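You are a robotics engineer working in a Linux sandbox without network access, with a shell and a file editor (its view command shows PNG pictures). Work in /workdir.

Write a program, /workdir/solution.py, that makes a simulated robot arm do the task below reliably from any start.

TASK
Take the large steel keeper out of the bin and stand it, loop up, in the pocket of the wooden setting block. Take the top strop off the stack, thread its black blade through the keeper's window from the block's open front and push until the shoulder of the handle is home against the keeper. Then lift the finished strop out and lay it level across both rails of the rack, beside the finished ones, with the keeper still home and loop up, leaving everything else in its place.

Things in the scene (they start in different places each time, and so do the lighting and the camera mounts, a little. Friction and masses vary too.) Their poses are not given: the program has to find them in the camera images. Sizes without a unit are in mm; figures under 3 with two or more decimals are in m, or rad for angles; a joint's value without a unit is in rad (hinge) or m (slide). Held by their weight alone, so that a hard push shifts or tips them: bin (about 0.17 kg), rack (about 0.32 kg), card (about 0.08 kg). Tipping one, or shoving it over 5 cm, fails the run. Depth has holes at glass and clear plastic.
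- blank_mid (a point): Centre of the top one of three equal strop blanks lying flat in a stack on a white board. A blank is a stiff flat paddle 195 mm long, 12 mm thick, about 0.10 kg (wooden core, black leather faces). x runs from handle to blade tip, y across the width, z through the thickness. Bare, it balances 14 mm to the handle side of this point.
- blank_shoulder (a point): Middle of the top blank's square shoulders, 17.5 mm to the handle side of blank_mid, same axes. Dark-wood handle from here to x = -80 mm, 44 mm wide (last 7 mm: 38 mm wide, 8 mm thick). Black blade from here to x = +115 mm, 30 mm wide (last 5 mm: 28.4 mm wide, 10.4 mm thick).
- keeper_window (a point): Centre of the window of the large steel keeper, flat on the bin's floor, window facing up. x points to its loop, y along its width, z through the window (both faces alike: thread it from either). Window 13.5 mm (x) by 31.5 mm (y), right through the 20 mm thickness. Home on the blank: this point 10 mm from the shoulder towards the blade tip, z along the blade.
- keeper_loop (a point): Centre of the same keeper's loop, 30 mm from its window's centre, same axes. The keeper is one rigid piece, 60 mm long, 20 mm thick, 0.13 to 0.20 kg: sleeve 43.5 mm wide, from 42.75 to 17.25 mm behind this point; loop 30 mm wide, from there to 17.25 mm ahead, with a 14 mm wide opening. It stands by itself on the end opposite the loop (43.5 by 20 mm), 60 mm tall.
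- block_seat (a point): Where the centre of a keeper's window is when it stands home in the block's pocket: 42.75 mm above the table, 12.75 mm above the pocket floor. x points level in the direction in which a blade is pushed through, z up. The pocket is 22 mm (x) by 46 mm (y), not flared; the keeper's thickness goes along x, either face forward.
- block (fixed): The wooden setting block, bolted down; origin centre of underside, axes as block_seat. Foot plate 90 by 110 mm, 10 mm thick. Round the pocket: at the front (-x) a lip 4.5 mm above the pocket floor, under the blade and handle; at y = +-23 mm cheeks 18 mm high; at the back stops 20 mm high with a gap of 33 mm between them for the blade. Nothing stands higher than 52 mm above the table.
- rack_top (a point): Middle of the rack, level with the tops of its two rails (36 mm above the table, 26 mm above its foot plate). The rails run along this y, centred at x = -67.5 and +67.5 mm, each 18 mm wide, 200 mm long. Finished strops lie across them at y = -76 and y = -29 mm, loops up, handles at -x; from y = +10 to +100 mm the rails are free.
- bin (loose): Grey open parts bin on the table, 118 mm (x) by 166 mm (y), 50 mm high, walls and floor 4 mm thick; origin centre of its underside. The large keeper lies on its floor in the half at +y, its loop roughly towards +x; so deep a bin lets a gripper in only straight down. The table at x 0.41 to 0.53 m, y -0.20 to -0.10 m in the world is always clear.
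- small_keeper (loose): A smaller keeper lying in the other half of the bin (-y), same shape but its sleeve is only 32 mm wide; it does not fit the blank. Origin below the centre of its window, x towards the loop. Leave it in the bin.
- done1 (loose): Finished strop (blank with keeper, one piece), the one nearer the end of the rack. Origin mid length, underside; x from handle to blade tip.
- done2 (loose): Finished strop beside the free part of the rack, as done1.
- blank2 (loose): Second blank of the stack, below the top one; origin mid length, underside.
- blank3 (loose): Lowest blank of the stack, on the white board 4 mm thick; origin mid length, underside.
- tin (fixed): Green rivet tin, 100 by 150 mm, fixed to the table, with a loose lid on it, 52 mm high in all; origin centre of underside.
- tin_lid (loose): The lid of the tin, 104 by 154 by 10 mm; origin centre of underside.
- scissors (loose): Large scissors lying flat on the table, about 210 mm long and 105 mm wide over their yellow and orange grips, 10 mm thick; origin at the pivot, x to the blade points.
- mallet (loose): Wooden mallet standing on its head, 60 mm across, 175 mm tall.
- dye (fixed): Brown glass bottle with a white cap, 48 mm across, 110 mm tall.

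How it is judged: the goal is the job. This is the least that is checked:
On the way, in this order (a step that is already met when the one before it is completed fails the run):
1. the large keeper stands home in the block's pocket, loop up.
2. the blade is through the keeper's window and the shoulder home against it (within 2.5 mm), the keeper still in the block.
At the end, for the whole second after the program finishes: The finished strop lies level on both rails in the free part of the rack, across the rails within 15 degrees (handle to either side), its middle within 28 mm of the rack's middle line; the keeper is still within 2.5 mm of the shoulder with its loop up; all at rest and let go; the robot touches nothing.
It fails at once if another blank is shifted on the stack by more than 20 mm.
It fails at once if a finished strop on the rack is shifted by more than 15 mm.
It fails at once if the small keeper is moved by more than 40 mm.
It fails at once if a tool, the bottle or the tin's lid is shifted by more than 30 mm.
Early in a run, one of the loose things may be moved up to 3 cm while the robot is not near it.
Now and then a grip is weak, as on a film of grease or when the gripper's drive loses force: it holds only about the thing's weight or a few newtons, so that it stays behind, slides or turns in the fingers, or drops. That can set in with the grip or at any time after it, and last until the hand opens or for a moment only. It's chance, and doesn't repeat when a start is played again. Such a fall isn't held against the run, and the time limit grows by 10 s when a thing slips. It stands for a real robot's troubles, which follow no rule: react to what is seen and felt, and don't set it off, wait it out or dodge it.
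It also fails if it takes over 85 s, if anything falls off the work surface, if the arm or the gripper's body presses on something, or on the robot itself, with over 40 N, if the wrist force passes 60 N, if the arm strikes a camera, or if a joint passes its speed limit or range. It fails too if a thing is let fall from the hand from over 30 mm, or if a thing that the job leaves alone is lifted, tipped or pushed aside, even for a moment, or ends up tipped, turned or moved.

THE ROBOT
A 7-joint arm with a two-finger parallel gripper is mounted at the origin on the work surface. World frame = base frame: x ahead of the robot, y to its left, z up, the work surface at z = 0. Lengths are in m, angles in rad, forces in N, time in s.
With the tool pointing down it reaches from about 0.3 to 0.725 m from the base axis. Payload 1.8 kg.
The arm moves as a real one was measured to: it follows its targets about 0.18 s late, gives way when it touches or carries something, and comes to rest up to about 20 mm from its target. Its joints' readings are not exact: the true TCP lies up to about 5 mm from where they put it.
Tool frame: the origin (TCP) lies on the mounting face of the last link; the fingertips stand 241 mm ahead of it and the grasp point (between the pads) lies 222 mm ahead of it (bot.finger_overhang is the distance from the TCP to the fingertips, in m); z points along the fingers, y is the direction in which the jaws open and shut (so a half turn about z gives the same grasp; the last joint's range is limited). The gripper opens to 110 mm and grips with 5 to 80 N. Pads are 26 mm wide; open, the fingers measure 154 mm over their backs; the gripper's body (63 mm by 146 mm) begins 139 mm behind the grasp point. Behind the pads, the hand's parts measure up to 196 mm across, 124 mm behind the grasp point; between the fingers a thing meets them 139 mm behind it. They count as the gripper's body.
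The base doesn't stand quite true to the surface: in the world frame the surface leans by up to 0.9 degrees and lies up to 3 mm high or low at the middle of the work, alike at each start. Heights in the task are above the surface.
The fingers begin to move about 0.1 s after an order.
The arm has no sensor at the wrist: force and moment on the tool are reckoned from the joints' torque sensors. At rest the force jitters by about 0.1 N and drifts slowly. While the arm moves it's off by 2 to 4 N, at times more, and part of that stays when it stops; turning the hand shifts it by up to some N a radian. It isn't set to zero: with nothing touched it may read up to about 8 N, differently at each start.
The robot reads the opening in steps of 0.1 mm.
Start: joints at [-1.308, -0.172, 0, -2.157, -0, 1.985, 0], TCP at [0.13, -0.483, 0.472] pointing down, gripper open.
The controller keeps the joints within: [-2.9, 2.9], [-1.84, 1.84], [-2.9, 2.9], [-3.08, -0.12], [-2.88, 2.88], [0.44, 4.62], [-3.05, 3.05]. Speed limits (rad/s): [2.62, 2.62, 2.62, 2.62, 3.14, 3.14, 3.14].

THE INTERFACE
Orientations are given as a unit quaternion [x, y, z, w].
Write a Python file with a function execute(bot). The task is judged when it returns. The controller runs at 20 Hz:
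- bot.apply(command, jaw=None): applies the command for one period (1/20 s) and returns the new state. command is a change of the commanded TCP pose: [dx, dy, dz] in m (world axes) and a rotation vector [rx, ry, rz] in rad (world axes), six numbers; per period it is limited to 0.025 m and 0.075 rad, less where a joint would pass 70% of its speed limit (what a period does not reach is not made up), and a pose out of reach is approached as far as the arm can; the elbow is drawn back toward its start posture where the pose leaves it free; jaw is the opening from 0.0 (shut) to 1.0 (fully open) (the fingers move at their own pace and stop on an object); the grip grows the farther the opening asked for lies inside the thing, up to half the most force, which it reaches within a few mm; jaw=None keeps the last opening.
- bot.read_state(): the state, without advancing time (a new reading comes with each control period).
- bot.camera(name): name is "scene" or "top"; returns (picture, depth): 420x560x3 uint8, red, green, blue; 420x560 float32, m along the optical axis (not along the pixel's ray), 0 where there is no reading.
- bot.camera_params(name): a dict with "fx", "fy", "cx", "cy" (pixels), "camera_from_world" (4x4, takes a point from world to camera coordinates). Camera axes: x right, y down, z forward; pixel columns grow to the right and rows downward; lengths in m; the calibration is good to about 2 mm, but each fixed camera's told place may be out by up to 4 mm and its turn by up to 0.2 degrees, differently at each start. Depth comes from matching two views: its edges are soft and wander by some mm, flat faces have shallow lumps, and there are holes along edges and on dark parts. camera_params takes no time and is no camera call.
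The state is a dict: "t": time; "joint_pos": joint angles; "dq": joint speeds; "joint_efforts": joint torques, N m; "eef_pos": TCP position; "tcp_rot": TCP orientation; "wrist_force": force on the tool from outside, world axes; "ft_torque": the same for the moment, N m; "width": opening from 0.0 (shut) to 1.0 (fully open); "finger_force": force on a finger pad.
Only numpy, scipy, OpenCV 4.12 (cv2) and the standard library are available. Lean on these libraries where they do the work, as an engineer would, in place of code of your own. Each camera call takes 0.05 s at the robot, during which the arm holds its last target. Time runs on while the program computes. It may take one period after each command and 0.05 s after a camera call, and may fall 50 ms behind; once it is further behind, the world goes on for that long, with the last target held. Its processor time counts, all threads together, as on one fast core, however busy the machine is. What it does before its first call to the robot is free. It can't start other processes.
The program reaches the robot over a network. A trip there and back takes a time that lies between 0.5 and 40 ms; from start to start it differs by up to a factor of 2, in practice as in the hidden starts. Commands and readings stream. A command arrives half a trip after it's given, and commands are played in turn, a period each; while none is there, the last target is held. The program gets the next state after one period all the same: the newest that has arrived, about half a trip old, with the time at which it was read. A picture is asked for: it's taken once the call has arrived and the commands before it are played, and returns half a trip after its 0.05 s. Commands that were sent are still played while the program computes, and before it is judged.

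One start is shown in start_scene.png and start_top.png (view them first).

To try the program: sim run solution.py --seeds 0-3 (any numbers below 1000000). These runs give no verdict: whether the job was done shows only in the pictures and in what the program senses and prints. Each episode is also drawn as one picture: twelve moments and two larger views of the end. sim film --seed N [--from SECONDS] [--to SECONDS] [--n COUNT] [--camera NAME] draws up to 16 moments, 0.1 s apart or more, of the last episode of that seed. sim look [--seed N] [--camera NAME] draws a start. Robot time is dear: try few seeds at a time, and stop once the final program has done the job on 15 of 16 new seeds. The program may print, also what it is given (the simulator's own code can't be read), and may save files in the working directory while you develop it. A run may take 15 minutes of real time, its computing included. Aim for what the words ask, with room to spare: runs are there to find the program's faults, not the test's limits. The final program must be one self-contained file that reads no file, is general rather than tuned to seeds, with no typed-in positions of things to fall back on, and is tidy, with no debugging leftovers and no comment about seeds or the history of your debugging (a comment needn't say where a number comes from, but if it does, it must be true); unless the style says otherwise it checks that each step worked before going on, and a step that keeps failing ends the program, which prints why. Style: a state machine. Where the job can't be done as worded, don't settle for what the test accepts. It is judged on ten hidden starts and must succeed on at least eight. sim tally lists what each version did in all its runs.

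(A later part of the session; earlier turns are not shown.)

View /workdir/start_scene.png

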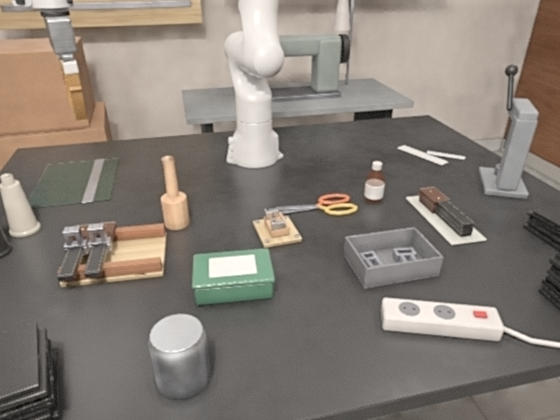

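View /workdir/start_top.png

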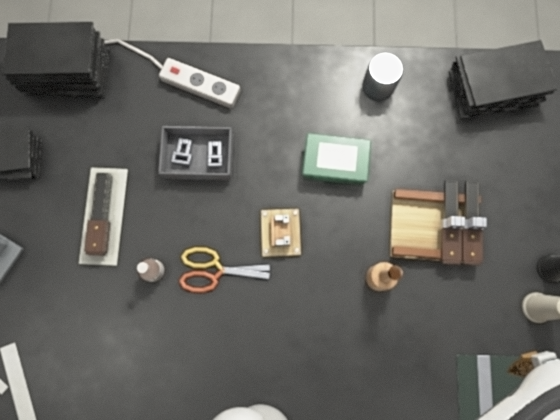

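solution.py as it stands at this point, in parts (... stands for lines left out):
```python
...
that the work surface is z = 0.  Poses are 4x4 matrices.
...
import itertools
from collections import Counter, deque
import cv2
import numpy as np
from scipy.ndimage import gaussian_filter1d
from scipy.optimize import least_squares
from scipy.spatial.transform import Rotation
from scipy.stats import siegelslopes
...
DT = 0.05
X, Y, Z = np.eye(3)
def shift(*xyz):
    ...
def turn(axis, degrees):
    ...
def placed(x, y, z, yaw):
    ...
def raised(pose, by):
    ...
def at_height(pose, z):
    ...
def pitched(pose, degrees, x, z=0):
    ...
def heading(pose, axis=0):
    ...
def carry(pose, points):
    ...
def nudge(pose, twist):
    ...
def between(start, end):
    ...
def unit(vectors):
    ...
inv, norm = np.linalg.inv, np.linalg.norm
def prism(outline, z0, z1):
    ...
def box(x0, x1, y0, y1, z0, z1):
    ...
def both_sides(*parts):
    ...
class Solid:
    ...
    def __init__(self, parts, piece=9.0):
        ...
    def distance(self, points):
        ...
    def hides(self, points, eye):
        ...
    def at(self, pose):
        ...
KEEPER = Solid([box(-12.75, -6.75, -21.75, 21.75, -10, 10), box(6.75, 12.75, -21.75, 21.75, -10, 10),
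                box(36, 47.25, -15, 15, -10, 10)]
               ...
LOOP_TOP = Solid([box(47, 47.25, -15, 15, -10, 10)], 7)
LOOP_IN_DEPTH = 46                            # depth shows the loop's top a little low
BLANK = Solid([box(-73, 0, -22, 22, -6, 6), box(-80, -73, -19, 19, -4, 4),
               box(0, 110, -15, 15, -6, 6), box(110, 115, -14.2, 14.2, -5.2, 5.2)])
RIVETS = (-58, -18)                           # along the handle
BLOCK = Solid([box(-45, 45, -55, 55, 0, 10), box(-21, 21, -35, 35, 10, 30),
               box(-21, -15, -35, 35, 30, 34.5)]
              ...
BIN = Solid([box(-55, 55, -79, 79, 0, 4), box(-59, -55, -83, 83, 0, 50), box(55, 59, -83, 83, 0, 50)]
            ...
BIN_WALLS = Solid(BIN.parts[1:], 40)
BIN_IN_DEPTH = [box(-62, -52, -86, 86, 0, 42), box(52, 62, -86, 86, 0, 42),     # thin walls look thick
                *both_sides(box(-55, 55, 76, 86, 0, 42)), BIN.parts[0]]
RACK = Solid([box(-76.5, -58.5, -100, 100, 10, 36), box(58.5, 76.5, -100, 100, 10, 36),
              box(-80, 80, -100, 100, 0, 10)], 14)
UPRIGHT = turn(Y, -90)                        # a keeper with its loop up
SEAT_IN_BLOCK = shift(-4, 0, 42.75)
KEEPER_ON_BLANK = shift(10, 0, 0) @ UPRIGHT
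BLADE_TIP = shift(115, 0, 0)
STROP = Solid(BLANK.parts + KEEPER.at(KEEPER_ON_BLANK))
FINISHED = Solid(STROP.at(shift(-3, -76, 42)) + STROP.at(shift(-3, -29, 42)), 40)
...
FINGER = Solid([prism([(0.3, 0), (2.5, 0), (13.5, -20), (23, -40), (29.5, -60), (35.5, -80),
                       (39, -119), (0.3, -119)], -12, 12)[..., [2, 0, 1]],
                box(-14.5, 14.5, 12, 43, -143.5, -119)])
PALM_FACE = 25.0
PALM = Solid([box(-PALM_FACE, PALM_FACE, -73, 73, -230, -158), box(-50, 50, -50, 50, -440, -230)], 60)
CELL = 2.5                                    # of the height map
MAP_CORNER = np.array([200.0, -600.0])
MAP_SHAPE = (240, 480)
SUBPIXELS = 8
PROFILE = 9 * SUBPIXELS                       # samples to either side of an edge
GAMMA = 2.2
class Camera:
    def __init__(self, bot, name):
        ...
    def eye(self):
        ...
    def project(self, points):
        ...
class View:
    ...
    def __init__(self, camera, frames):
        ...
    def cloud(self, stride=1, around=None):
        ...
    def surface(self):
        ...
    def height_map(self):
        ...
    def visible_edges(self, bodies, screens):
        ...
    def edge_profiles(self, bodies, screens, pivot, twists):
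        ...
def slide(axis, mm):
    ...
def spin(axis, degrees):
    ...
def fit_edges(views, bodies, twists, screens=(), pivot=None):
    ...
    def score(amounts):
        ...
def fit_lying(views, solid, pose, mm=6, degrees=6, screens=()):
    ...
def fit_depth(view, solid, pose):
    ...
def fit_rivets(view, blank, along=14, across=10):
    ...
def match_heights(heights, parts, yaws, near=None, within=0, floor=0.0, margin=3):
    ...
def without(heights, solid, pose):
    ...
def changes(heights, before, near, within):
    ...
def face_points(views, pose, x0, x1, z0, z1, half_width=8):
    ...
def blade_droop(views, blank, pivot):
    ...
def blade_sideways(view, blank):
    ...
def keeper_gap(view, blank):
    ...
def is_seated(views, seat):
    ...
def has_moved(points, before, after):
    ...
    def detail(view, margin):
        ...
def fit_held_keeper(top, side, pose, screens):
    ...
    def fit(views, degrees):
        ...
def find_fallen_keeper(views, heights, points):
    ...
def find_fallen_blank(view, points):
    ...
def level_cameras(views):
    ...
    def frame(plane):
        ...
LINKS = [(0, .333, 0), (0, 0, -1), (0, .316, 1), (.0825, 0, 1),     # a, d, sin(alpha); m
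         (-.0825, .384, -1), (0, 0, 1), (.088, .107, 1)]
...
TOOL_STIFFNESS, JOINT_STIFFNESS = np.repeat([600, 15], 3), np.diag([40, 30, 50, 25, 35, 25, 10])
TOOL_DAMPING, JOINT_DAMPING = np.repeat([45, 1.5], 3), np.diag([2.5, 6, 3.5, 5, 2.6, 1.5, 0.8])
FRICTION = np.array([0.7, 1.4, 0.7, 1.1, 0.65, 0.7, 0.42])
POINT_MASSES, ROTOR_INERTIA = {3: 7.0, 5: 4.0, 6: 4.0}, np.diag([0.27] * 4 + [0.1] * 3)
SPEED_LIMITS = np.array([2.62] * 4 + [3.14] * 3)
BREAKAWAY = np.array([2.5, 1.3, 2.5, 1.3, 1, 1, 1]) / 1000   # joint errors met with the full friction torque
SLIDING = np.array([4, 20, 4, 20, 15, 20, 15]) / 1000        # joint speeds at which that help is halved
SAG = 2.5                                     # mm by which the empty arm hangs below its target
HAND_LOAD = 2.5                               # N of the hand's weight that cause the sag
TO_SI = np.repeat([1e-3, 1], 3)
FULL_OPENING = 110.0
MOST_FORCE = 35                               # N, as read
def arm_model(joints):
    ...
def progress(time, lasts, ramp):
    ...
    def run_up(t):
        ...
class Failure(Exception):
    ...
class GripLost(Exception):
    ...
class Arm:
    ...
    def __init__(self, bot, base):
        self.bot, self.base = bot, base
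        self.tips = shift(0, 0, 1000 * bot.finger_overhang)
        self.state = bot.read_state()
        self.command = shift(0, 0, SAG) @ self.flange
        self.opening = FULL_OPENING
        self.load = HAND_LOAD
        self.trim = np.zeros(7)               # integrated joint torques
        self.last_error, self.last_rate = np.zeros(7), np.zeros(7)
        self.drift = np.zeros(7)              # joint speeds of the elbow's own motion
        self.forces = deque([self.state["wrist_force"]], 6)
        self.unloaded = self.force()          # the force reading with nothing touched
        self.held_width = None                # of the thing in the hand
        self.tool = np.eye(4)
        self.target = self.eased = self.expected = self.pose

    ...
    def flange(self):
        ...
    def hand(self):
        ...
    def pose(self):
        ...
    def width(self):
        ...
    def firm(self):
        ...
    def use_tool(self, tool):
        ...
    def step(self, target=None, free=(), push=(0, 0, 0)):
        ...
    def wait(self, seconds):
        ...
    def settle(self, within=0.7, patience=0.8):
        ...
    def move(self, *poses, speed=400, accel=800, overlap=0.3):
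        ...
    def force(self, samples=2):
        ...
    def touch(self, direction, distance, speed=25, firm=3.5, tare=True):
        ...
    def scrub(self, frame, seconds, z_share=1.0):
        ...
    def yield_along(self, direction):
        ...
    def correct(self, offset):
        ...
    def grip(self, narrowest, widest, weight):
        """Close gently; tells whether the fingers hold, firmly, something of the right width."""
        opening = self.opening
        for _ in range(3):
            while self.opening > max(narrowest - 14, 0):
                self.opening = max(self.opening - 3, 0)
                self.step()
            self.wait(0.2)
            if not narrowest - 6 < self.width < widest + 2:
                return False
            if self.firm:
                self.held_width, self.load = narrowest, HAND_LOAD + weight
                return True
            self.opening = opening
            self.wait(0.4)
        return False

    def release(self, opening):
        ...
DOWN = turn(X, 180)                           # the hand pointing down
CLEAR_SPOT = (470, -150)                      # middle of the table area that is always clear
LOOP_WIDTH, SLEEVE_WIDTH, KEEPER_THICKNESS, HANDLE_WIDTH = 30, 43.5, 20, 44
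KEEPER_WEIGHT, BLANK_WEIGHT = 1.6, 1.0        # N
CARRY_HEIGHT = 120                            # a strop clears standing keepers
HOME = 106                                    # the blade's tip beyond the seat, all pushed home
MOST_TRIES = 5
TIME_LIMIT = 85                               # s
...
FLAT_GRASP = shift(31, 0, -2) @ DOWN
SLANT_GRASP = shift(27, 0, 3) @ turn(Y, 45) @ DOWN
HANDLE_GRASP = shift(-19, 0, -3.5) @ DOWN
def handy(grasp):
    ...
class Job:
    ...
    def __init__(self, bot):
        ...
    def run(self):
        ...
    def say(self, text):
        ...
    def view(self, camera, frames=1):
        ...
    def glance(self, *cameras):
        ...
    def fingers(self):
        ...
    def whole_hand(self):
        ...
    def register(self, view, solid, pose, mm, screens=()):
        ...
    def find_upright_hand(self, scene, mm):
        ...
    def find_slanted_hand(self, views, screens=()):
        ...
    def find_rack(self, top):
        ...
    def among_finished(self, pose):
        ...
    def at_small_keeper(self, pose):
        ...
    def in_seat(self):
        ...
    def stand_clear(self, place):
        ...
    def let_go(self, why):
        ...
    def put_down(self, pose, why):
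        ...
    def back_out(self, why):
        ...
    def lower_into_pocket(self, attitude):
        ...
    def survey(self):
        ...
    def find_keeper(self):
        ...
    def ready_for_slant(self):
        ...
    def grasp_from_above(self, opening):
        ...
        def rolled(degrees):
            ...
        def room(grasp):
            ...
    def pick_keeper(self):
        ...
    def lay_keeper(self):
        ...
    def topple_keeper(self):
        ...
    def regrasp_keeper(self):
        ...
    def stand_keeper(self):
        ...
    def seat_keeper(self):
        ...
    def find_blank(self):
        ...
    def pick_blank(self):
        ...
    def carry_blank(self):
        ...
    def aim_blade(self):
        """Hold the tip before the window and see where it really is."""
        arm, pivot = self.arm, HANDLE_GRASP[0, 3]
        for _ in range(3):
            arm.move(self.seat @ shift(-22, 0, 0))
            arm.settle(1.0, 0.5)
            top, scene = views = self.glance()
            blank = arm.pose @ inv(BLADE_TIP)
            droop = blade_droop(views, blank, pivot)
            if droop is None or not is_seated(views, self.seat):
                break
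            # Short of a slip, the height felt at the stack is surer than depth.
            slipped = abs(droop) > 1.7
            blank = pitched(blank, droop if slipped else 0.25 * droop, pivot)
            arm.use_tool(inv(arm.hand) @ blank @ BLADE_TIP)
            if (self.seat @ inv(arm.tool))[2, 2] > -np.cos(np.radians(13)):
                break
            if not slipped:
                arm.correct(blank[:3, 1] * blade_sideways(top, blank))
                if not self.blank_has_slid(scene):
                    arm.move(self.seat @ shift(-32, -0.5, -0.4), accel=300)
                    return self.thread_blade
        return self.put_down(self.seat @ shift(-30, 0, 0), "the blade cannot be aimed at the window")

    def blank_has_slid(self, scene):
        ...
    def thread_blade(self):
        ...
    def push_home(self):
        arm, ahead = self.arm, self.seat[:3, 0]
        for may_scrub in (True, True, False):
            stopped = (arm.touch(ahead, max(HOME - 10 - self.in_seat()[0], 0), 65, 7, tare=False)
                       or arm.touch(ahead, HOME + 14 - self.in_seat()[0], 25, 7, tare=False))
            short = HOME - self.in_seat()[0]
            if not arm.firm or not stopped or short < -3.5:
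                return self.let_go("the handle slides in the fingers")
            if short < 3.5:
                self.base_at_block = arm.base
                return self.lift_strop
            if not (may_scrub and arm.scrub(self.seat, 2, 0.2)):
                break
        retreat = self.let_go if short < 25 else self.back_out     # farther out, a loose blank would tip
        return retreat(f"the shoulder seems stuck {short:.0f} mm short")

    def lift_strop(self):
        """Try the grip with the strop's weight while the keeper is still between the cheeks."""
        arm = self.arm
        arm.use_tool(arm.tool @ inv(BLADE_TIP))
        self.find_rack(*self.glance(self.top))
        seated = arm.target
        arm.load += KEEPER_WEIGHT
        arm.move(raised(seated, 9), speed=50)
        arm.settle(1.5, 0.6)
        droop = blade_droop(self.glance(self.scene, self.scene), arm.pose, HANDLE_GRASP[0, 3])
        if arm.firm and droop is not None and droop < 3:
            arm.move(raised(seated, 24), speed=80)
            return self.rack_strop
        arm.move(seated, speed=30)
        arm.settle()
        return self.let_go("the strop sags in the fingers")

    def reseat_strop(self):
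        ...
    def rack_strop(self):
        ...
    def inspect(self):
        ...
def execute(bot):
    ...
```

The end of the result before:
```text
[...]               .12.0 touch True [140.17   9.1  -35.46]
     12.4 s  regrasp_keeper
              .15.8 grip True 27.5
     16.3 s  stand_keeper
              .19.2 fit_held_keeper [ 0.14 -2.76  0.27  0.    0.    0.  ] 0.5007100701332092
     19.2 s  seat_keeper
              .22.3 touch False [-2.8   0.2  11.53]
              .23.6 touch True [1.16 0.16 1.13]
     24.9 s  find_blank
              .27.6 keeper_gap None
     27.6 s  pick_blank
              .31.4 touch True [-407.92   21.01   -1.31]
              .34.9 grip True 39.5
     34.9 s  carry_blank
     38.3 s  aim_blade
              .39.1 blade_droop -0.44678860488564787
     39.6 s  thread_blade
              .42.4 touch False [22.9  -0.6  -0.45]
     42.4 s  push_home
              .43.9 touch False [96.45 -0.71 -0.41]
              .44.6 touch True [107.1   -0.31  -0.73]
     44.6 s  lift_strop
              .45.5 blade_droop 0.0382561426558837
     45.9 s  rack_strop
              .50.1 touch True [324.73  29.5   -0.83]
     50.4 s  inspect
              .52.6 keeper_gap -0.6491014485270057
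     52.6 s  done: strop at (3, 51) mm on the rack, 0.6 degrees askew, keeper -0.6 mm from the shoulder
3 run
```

```bash
cd /workdir; python3 - <<'E'
def rep(a,b):
    global s
    assert s.count(a)==1,a
    s=s.replace(a,b)
s=open('p_job.py').read()
rep('''            slipped = abs(droop) > 1.7
''','''            slipped = abs(droop) > 1.7
            arm.has_slipped |= abs(droop) > 3
''')
rep('''                self.base_at_block = arm.base
                return self.lift_strop
''','''                self.base_at_block = arm.base
                if arm.has_slipped:
                    return self.let_go("the blank has turned in this grip, so the strop needs a new one")
                return self.lift_strop
''')
rep('"""Try the grip with the strop\'s weight while the keeper is still between the cheeks."""','"""See that the strop comes up level while the keeper is still between the cheeks."""')
open('p_job.py','w').write(s)
s=open('p_arm.py').read()
rep('''        self.tool = np.eye(4)
''','''        self.has_slipped = False              # it has been seen to turn in this grip
        self.tool = np.eye(4)
''')
rep("self.held_width, self.load = narrowest, HAND_LOAD + weight","self.held_width, self.load, self.has_slipped = narrowest, HAND_LOAD + weight, False")
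open('p_arm.py','w').write(s)
E
cat p_head.py p_vis.py p_arm.py p_job.py > solution.py; awk 'length>110' solution.py; sim run solution.py --seeds 200-205 > f1.txt; grep -v printed f1.txt | grep -v ' s  [a-z_]*$'; sim tally | tail -1
```

```text
seed 200: ran (52.06 s, 0.68 s of it while the program computed)
  peaks (forces smoothed over 0.04 s; joint_speed as a share of its limit): {'wrist_N': 8.87, 'joint_speed': 0.55}
     50.8 s  done: strop at (6, 55) mm on the rack, 1.0 degrees askew, keeper -0.5 mm from the shoulder
seed 201: ran (63.94 s, 1.03 s of it while the program computed)
  peaks (forces smoothed over 0.04 s; joint_speed as a share of its limit): {'wrist_N': 9.11, 'joint_speed': 0.56}
     45.1 s  the strop sags in the fingers
     62.6 s  done: strop at (8, 52) mm on the rack, 0.3 degrees askew, keeper -0.5 mm from the shoulder
seed 202: ran (52.11 s, 0.76 s of it while the program computed)
  peaks (forces smoothed over 0.04 s; joint_speed as a share of its limit): {'wrist_N': 6.64, 'joint_speed': 0.56}
     50.8 s  done: strop at (6, 51) mm on the rack, -1.7 degrees askew, keeper -0.6 mm from the shoulder
seed 203: ran (51.8 s, 0.8 s of it while the program computed)
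  peaks (forces smoothed over 0.04 s; joint_speed as a share of its limit): {'wrist_N': 8.15, 'joint_speed': 0.55}
     50.5 s  done: strop at (9, 55) mm on the rack, -0.0 degrees askew, keeper -1.5 mm from the shoulder
seed 204: ran (65.11 s, 0.94 s of it while the program computed)
  peaks (forces smoothed over 0.04 s; joint_speed as a share of its limit): {'wrist_N': 9.86, 'joint_speed': 0.57}
     44.4 s  the blank has turned in this grip, so the strop needs a new one
     63.8 s  done: strop at (10, 53) mm on the rack, -1.0 degrees askew, keeper -0.4 mm from the shoulder
seed 205: ran (52.25 s, 0.91 s of it while the program computed)
  peaks (forces smoothed over 0.04 s; joint_speed as a share of its limit): {'wrist_N': 8.36, 'joint_speed': 0.55}
     50.9 s  done: strop at (6, 55) mm on the rack, 1.4 degrees askew, keeper -0.0 mm from the shoulder
seed 200 drawn, picture: /workdir/pics/film_71_200.png
seed 201 drawn, picture: /workdir/pics/film_71_201.png
seed 202 drawn, picture: /workdir/pics/film_71_202.png
seed 203 drawn, picture: /workdir/pics/film_71_203.png
seed 204 drawn, picture: /workdir/pics/film_71_204.png
seed 205 drawn, picture: /workdir/pics/film_71_205.png
6 run
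version 27, solution.py as it stands: 6 runs, on seeds 200-205; peak wrist force 10 N, highest fall 2 mm, largest shift of a thing to be left alone 0 mm
```

```bash
cd /workdir; sim run solution.py --seeds 206-210 > f2.txt; grep -v printed f2.txt | grep -v ' s  [a-z_]*$'; sim tally | tail -1
```

```text
seed 206: ran (56.42 s, 0.83 s of it while the program computed)
  peaks (forces smoothed over 0.04 s; joint_speed as a share of its limit): {'wrist_N': 8.21, 'joint_speed': 0.51}
     55.1 s  done: strop at (2, 49) mm on the rack, -0.2 degrees askew, keeper -0.2 mm from the shoulder
seed 207: ran (52.95 s, 0.85 s of it while the program computed)
  peaks (forces smoothed over 0.04 s; joint_speed as a share of its limit): {'wrist_N': 7.37, 'joint_speed': 0.53}
     51.6 s  done: strop at (5, 50) mm on the rack, -0.3 degrees askew, keeper 0.3 mm from the shoulder
seed 208: ran (62.75 s, 0.98 s of it while the program computed)
  peaks (forces smoothed over 0.04 s; joint_speed as a share of its limit): {'wrist_N': 8.42, 'joint_speed': 0.52}
     43.6 s  the blank has turned in this grip, so the strop needs a new one
     61.4 s  done: strop at (6, 49) mm on the rack, -0.9 degrees askew, keeper -0.7 mm from the shoulder
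seed 209: ran (53.3 s, 1.06 s of it while the program computed)
  peaks (forces smoothed over 0.04 s; joint_speed as a share of its limit): {'wrist_N': 8.28, 'joint_speed': 0.52}
     52.0 s  done: strop at (6, 50) mm on the rack, -0.3 degrees askew, keeper -0.8 mm from the shoulder
seed 210: ran (53.0 s, 0.68 s of it while the program computed)
  peaks (forces smoothed over 0.04 s; joint_speed as a share of its limit): {'wrist_N': 7.84, 'joint_speed': 0.56}
     51.7 s  done: strop at (7, 48) mm on the rack, -0.1 degrees askew, keeper -0.7 mm from the shoulder
seed 206 drawn, picture: /workdir/pics/film_76_206.png
seed 207 drawn, picture: /workdir/pics/film_76_207.png
seed 208 drawn, picture: /workdir/pics/film_76_208.png
seed 209 drawn, picture: /workdir/pics/film_76_209.png
seed 210 drawn, picture: /workdir/pics/film_76_210.png
5 run
version 27, solution.py as it stands: 11 runs, on seeds 200-210; peak wrist force 10 N, highest fall 2 mm, largest shift of a thing to be left alone 0 mm
```

```bash
cd /workdir; sim run solution.py --seeds 211-215 > f3.txt; grep -v printed f3.txt | grep -v ' s  [a-z_]*$'; sim tally
```

```text
seed 211: ran (52.48 s, 0.68 s of it while the program computed)
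  peaks (forces smoothed over 0.04 s; joint_speed as a share of its limit): {'wrist_N': 7.43, 'joint_speed': 0.57}
     51.2 s  done: strop at (3, 54) mm on the rack, 1.4 degrees askew, keeper 1.6 mm from the shoulder
seed 212: ran (55.83 s, 0.73 s of it while the program computed)
  peaks (forces smoothed over 0.04 s; joint_speed as a share of its limit): {'wrist_N': 7.09, 'joint_speed': 0.54}
     54.5 s  done: strop at (3, 48) mm on the rack, 0.3 degrees askew, keeper -1.3 mm from the shoulder
seed 213: ran (53.0 s, 0.72 s of it while the program computed)
  peaks (forces smoothed over 0.04 s; joint_speed as a share of its limit): {'wrist_N': 8.89, 'joint_speed': 0.57}
     51.7 s  done: strop at (10, 54) mm on the rack, 0.7 degrees askew, keeper -0.7 mm from the shoulder
seed 214: ran (52.78 s, 0.73 s of it while the program computed)
  peaks (forces smoothed over 0.04 s; joint_speed as a share of its limit): {'wrist_N': 6.59, 'joint_speed': 0.56}
     51.5 s  done: strop at (1, 47) mm on the rack, -0.7 degrees askew, keeper -0.7 mm from the shoulder
seed 215: ran (66.86 s, 0.97 s of it while the program computed)
  peaks (forces smoothed over 0.04 s; joint_speed as a share of its limit): {'wrist_N': 8.33, 'joint_speed': 0.6}
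     46.4 s  the blank has turned in this grip, so the strop needs a new one
     65.5 s  done: strop at (10, 53) mm on the rack, -2.6 degrees askew, keeper -0.8 mm from the shoulder
seed 211 drawn, picture: /workdir/pics/film_81_211.png
seed 212 drawn, picture: /workdir/pics/film_81_212.png
seed 213 drawn, picture: /workdir/pics/film_81_213.png
seed 214 drawn, picture: /workdir/pics/film_81_214.png
seed 215 drawn, picture: /workdir/pics/film_81_215.png
5 run
versions 1-15: 41 runs
version 16, dev.py: 1 runs, on seeds 22; peak wrist force 9 N, highest fall 0 mm, largest shift of a thing to be left alone 0 mm
version 17, dev.py: 1 runs, on seeds 23; peak wrist force 8 N, highest fall 15 mm, largest shift of a thing to be left alone 0 mm
version 18, dev.py: 1 runs, on seeds 24; peak wrist force 10 N, highest fall 1 mm, largest shift of a thing to be left alone 0 mm
version 19, dev.py: 1 runs, on seeds 22; peak wrist force 9 N, highest fall 0 mm, largest shift of a thing to be left alone 0 mm
version 20, dev.py: 1 runs, on seeds 24; peak wrist force 7 N, highest fall 0 mm, largest shift of a thing to be left alone 0 mm
version 21, dev.py: 1 runs, on seeds 22; peak wrist force 10 N, highest fall 0 mm, largest shift of a thing to be left alone 0 mm
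version 22, dev.py: 1 runs, on seeds 24; peak wrist force 9 N, highest fall 2 mm, largest shift of a thing to be left alone 0 mm
version 23, solution.py: 10 runs, on seeds 100-109; peak wrist force 20 N, highest fall 2 mm, largest shift of a thing to be left alone 338 mm
version 24, dev.py: 1 runs, on seeds 105; peak wrist force 21 N, highest fall 0 mm, largest shift of a thing to be left alone 14 mm
version 25, dev.py: 3 runs, on seeds 105-106,108; peak wrist force 9 N, highest fall 2 mm, largest shift of a thing to be left alone 0 mm
version 26, dev.py: 3 runs, on seeds 108,110-111; peak wrist force 10 N, highest fall 2 mm, largest shift of a thing to be left alone 0 mm
version 27, solution.py as it stands: 16 runs, on seeds 200-215; peak wrist force 10 N, highest fall 2 mm, largest shift of a thing to be left alone 6 mm
```

```bash
cd /workdir; python3 - <<'E'
import cv2,glob,numpy as np
ims=[]
for s in range(200,216):
    im=cv2.imread(glob.glob(f'pics/film_*_{s}.png')[0]);c=im[675+130:675+340,640:1160].copy();cv2.putText(c,str(s),(3,16),0,.6,(0,255,255),2);ims.append(c)
cv2.imwrite('a.png',np.vstack([np.hstack(ims[i:i+4]) for i in range(0,16,4)]))
ims=[]
for s in range(211,216):
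    im=cv2.imread(glob.glob(f'pics/film_*_{s}.png')[0]);a=im[80:190,20:290];b=im[450+80:450+190,920:1190]
    ims.append(cv2.resize(np.hstack([a,(cv2.absdiff(a,b).astype(int)*4).clip(0,255).astype(np.uint8)]),None,fx=3,fy=3,interpolation=cv2.INTER_CUBIC))
cv2.imwrite('b.png',np.vstack(ims))
E
sed -n '/seed 212/,/done/p' f3.txt | head -22
```

View /workdir/a.png

View /workdir/b.png

```text
seed 212: ran (55.83 s, 0.73 s of it while the program computed)
  peaks (forces smoothed over 0.04 s; joint_speed as a share of its limit): {'wrist_N': 7.09, 'joint_speed': 0.54}
  printed:
      0.0 s  survey
      0.6 s  find_keeper
      0.9 s  pick_keeper
      6.3 s  lay_keeper
     11.3 s  regrasp_keeper
     16.3 s  stand_keeper
     19.2 s  seat_keeper
     25.1 s  find_blank
     27.9 s  pick_blank
     33.5 s  carry_blank
     37.0 s  aim_blade
     38.4 s  thread_blade
     43.4 s  push_home
     45.5 s  lift_strop
     47.3 s  rack_strop
     52.0 s  inspect
     54.5 s  done: strop at (3, 48) mm on the rack, 0.3 degrees askew, keeper -1.3 mm from the shoulder
seed 212 drawn, picture: /workdir/pics/film_81_212.png
seed 213 drawn, picture: /workdir/pics/film_81_213.png
```

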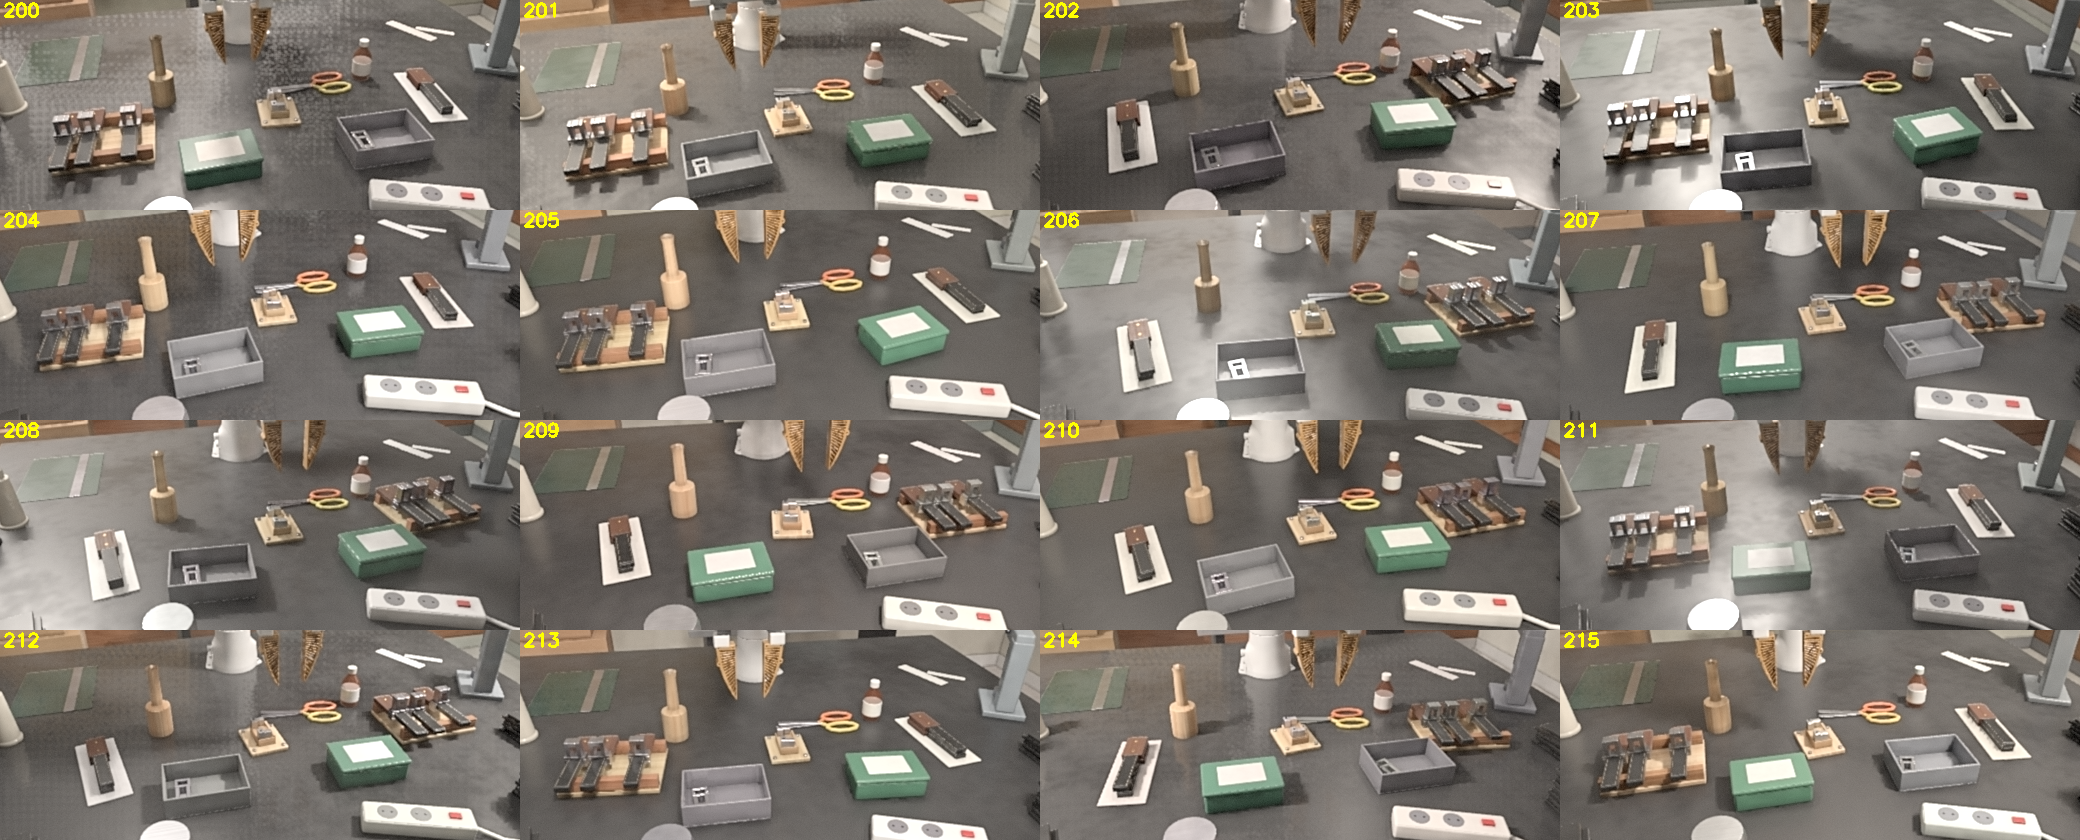

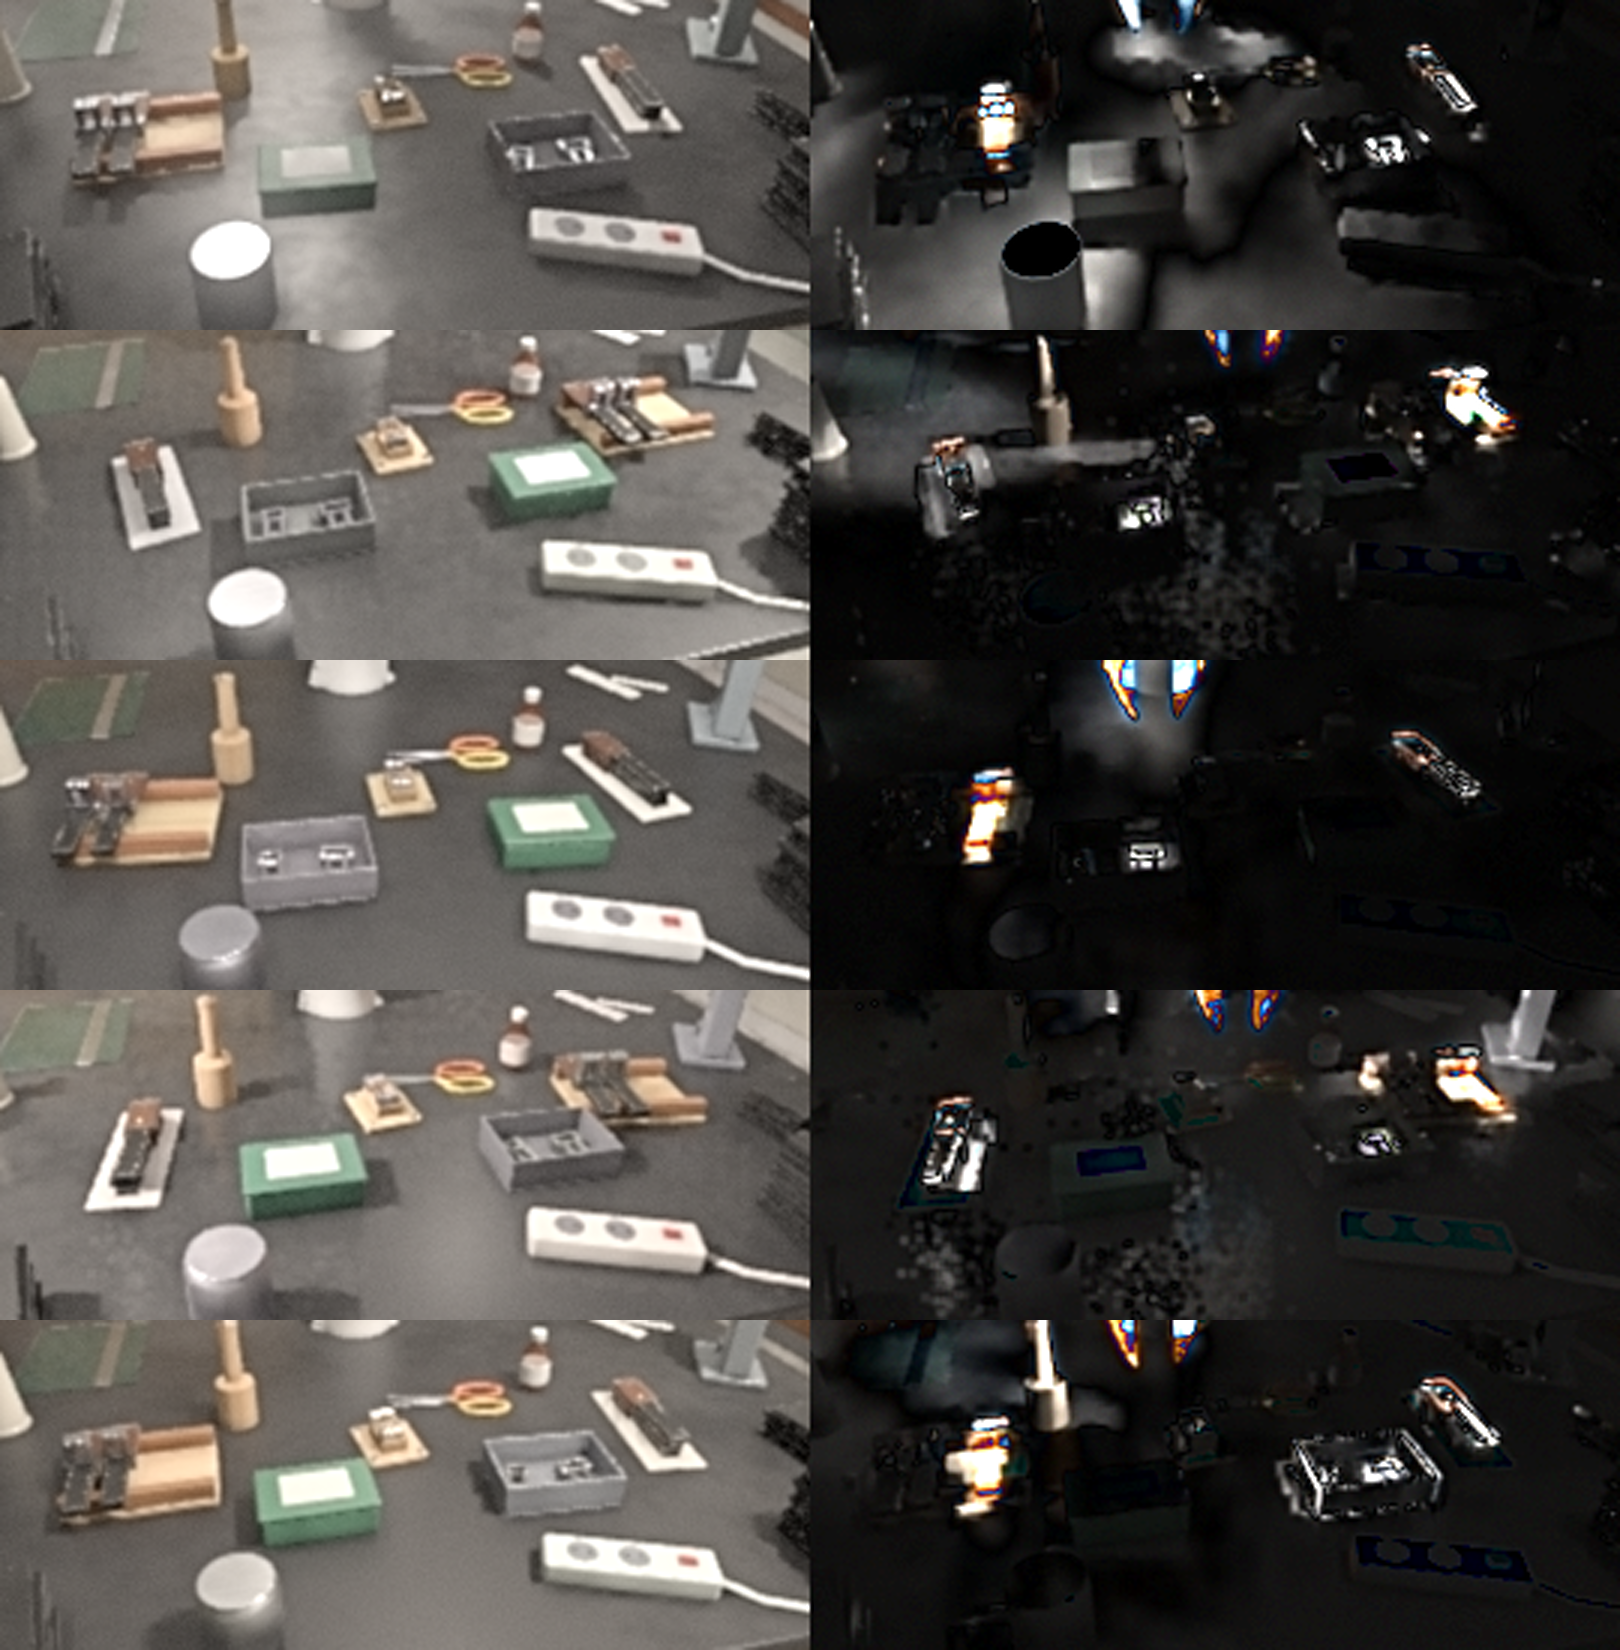

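```bash
cd /workdir; sim film --seed 215 --from 4.4 --to 8.8 --n 12 --camera scene; cp $(ls -t pics/part_*215.png | head -1) a.png; sed -n '/seed 215: /,/done/p' f3.txt | head -12
```

View /workdir/a.png

```text
picture: /workdir/pics/part_2_215.png
seed 215: ran (66.86 s, 0.97 s of it while the program computed)
  peaks (forces smoothed over 0.04 s; joint_speed as a share of its limit): {'wrist_N': 8.33, 'joint_speed': 0.6}
  printed:
      0.0 s  survey
      0.6 s  find_keeper
      0.9 s  pick_keeper
      6.9 s  lay_keeper
     12.0 s  regrasp_keeper
     15.9 s  stand_keeper
     18.9 s  seat_keeper
     24.5 s  find_blank
     27.2 s  pick_blank
```

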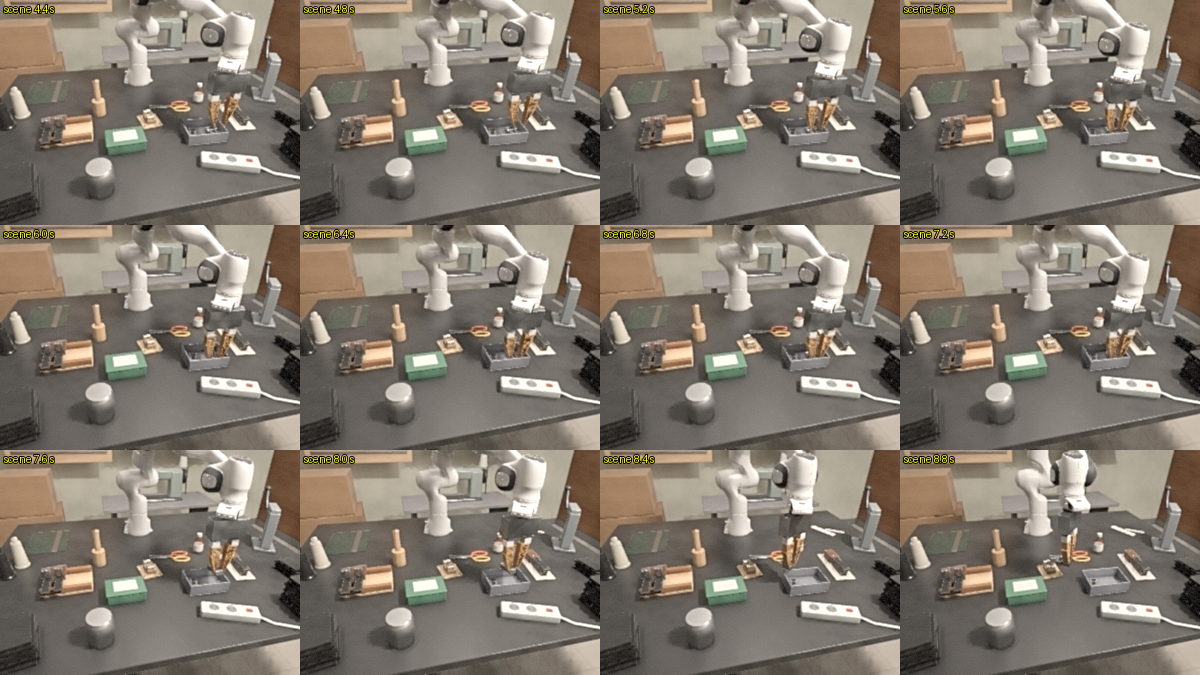

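```bash
cd /workdir; python3 - <<'E'
import ast,re
s=open('solution.py').read();t=ast.parse(s)
names={n.name for n in ast.walk(t) if isinstance(n,(ast.FunctionDef,ast.ClassDef))}|{n.id for n in ast.walk(t) if isinstance(n,ast.Name) and isinstance(n.ctx,ast.Store)}|{n.attr for n in ast.walk(t) if isinstance(n,ast.Attribute) and isinstance(n.ctx,ast.Store)}
print([n for n in names if len(re.findall(r'\b%s\b'%n,s))<2])
E
grep -n -i 'seed\|debug\|open(\|pickle\|todo' solution.py; grep -n 'print(' solution.py; wc -l solution.py; sim tally | tail -1
```

```text
['execute']
854:        print(f"{self.bot.read_state()['t']:5.1f} s  {text}")
1373 solution.py
version 27, solution.py as it stands: 16 runs, on seeds 200-215; peak wrist force 10 N, highest fall 2 mm, largest shift of a thing to be left alone 6 mm
```

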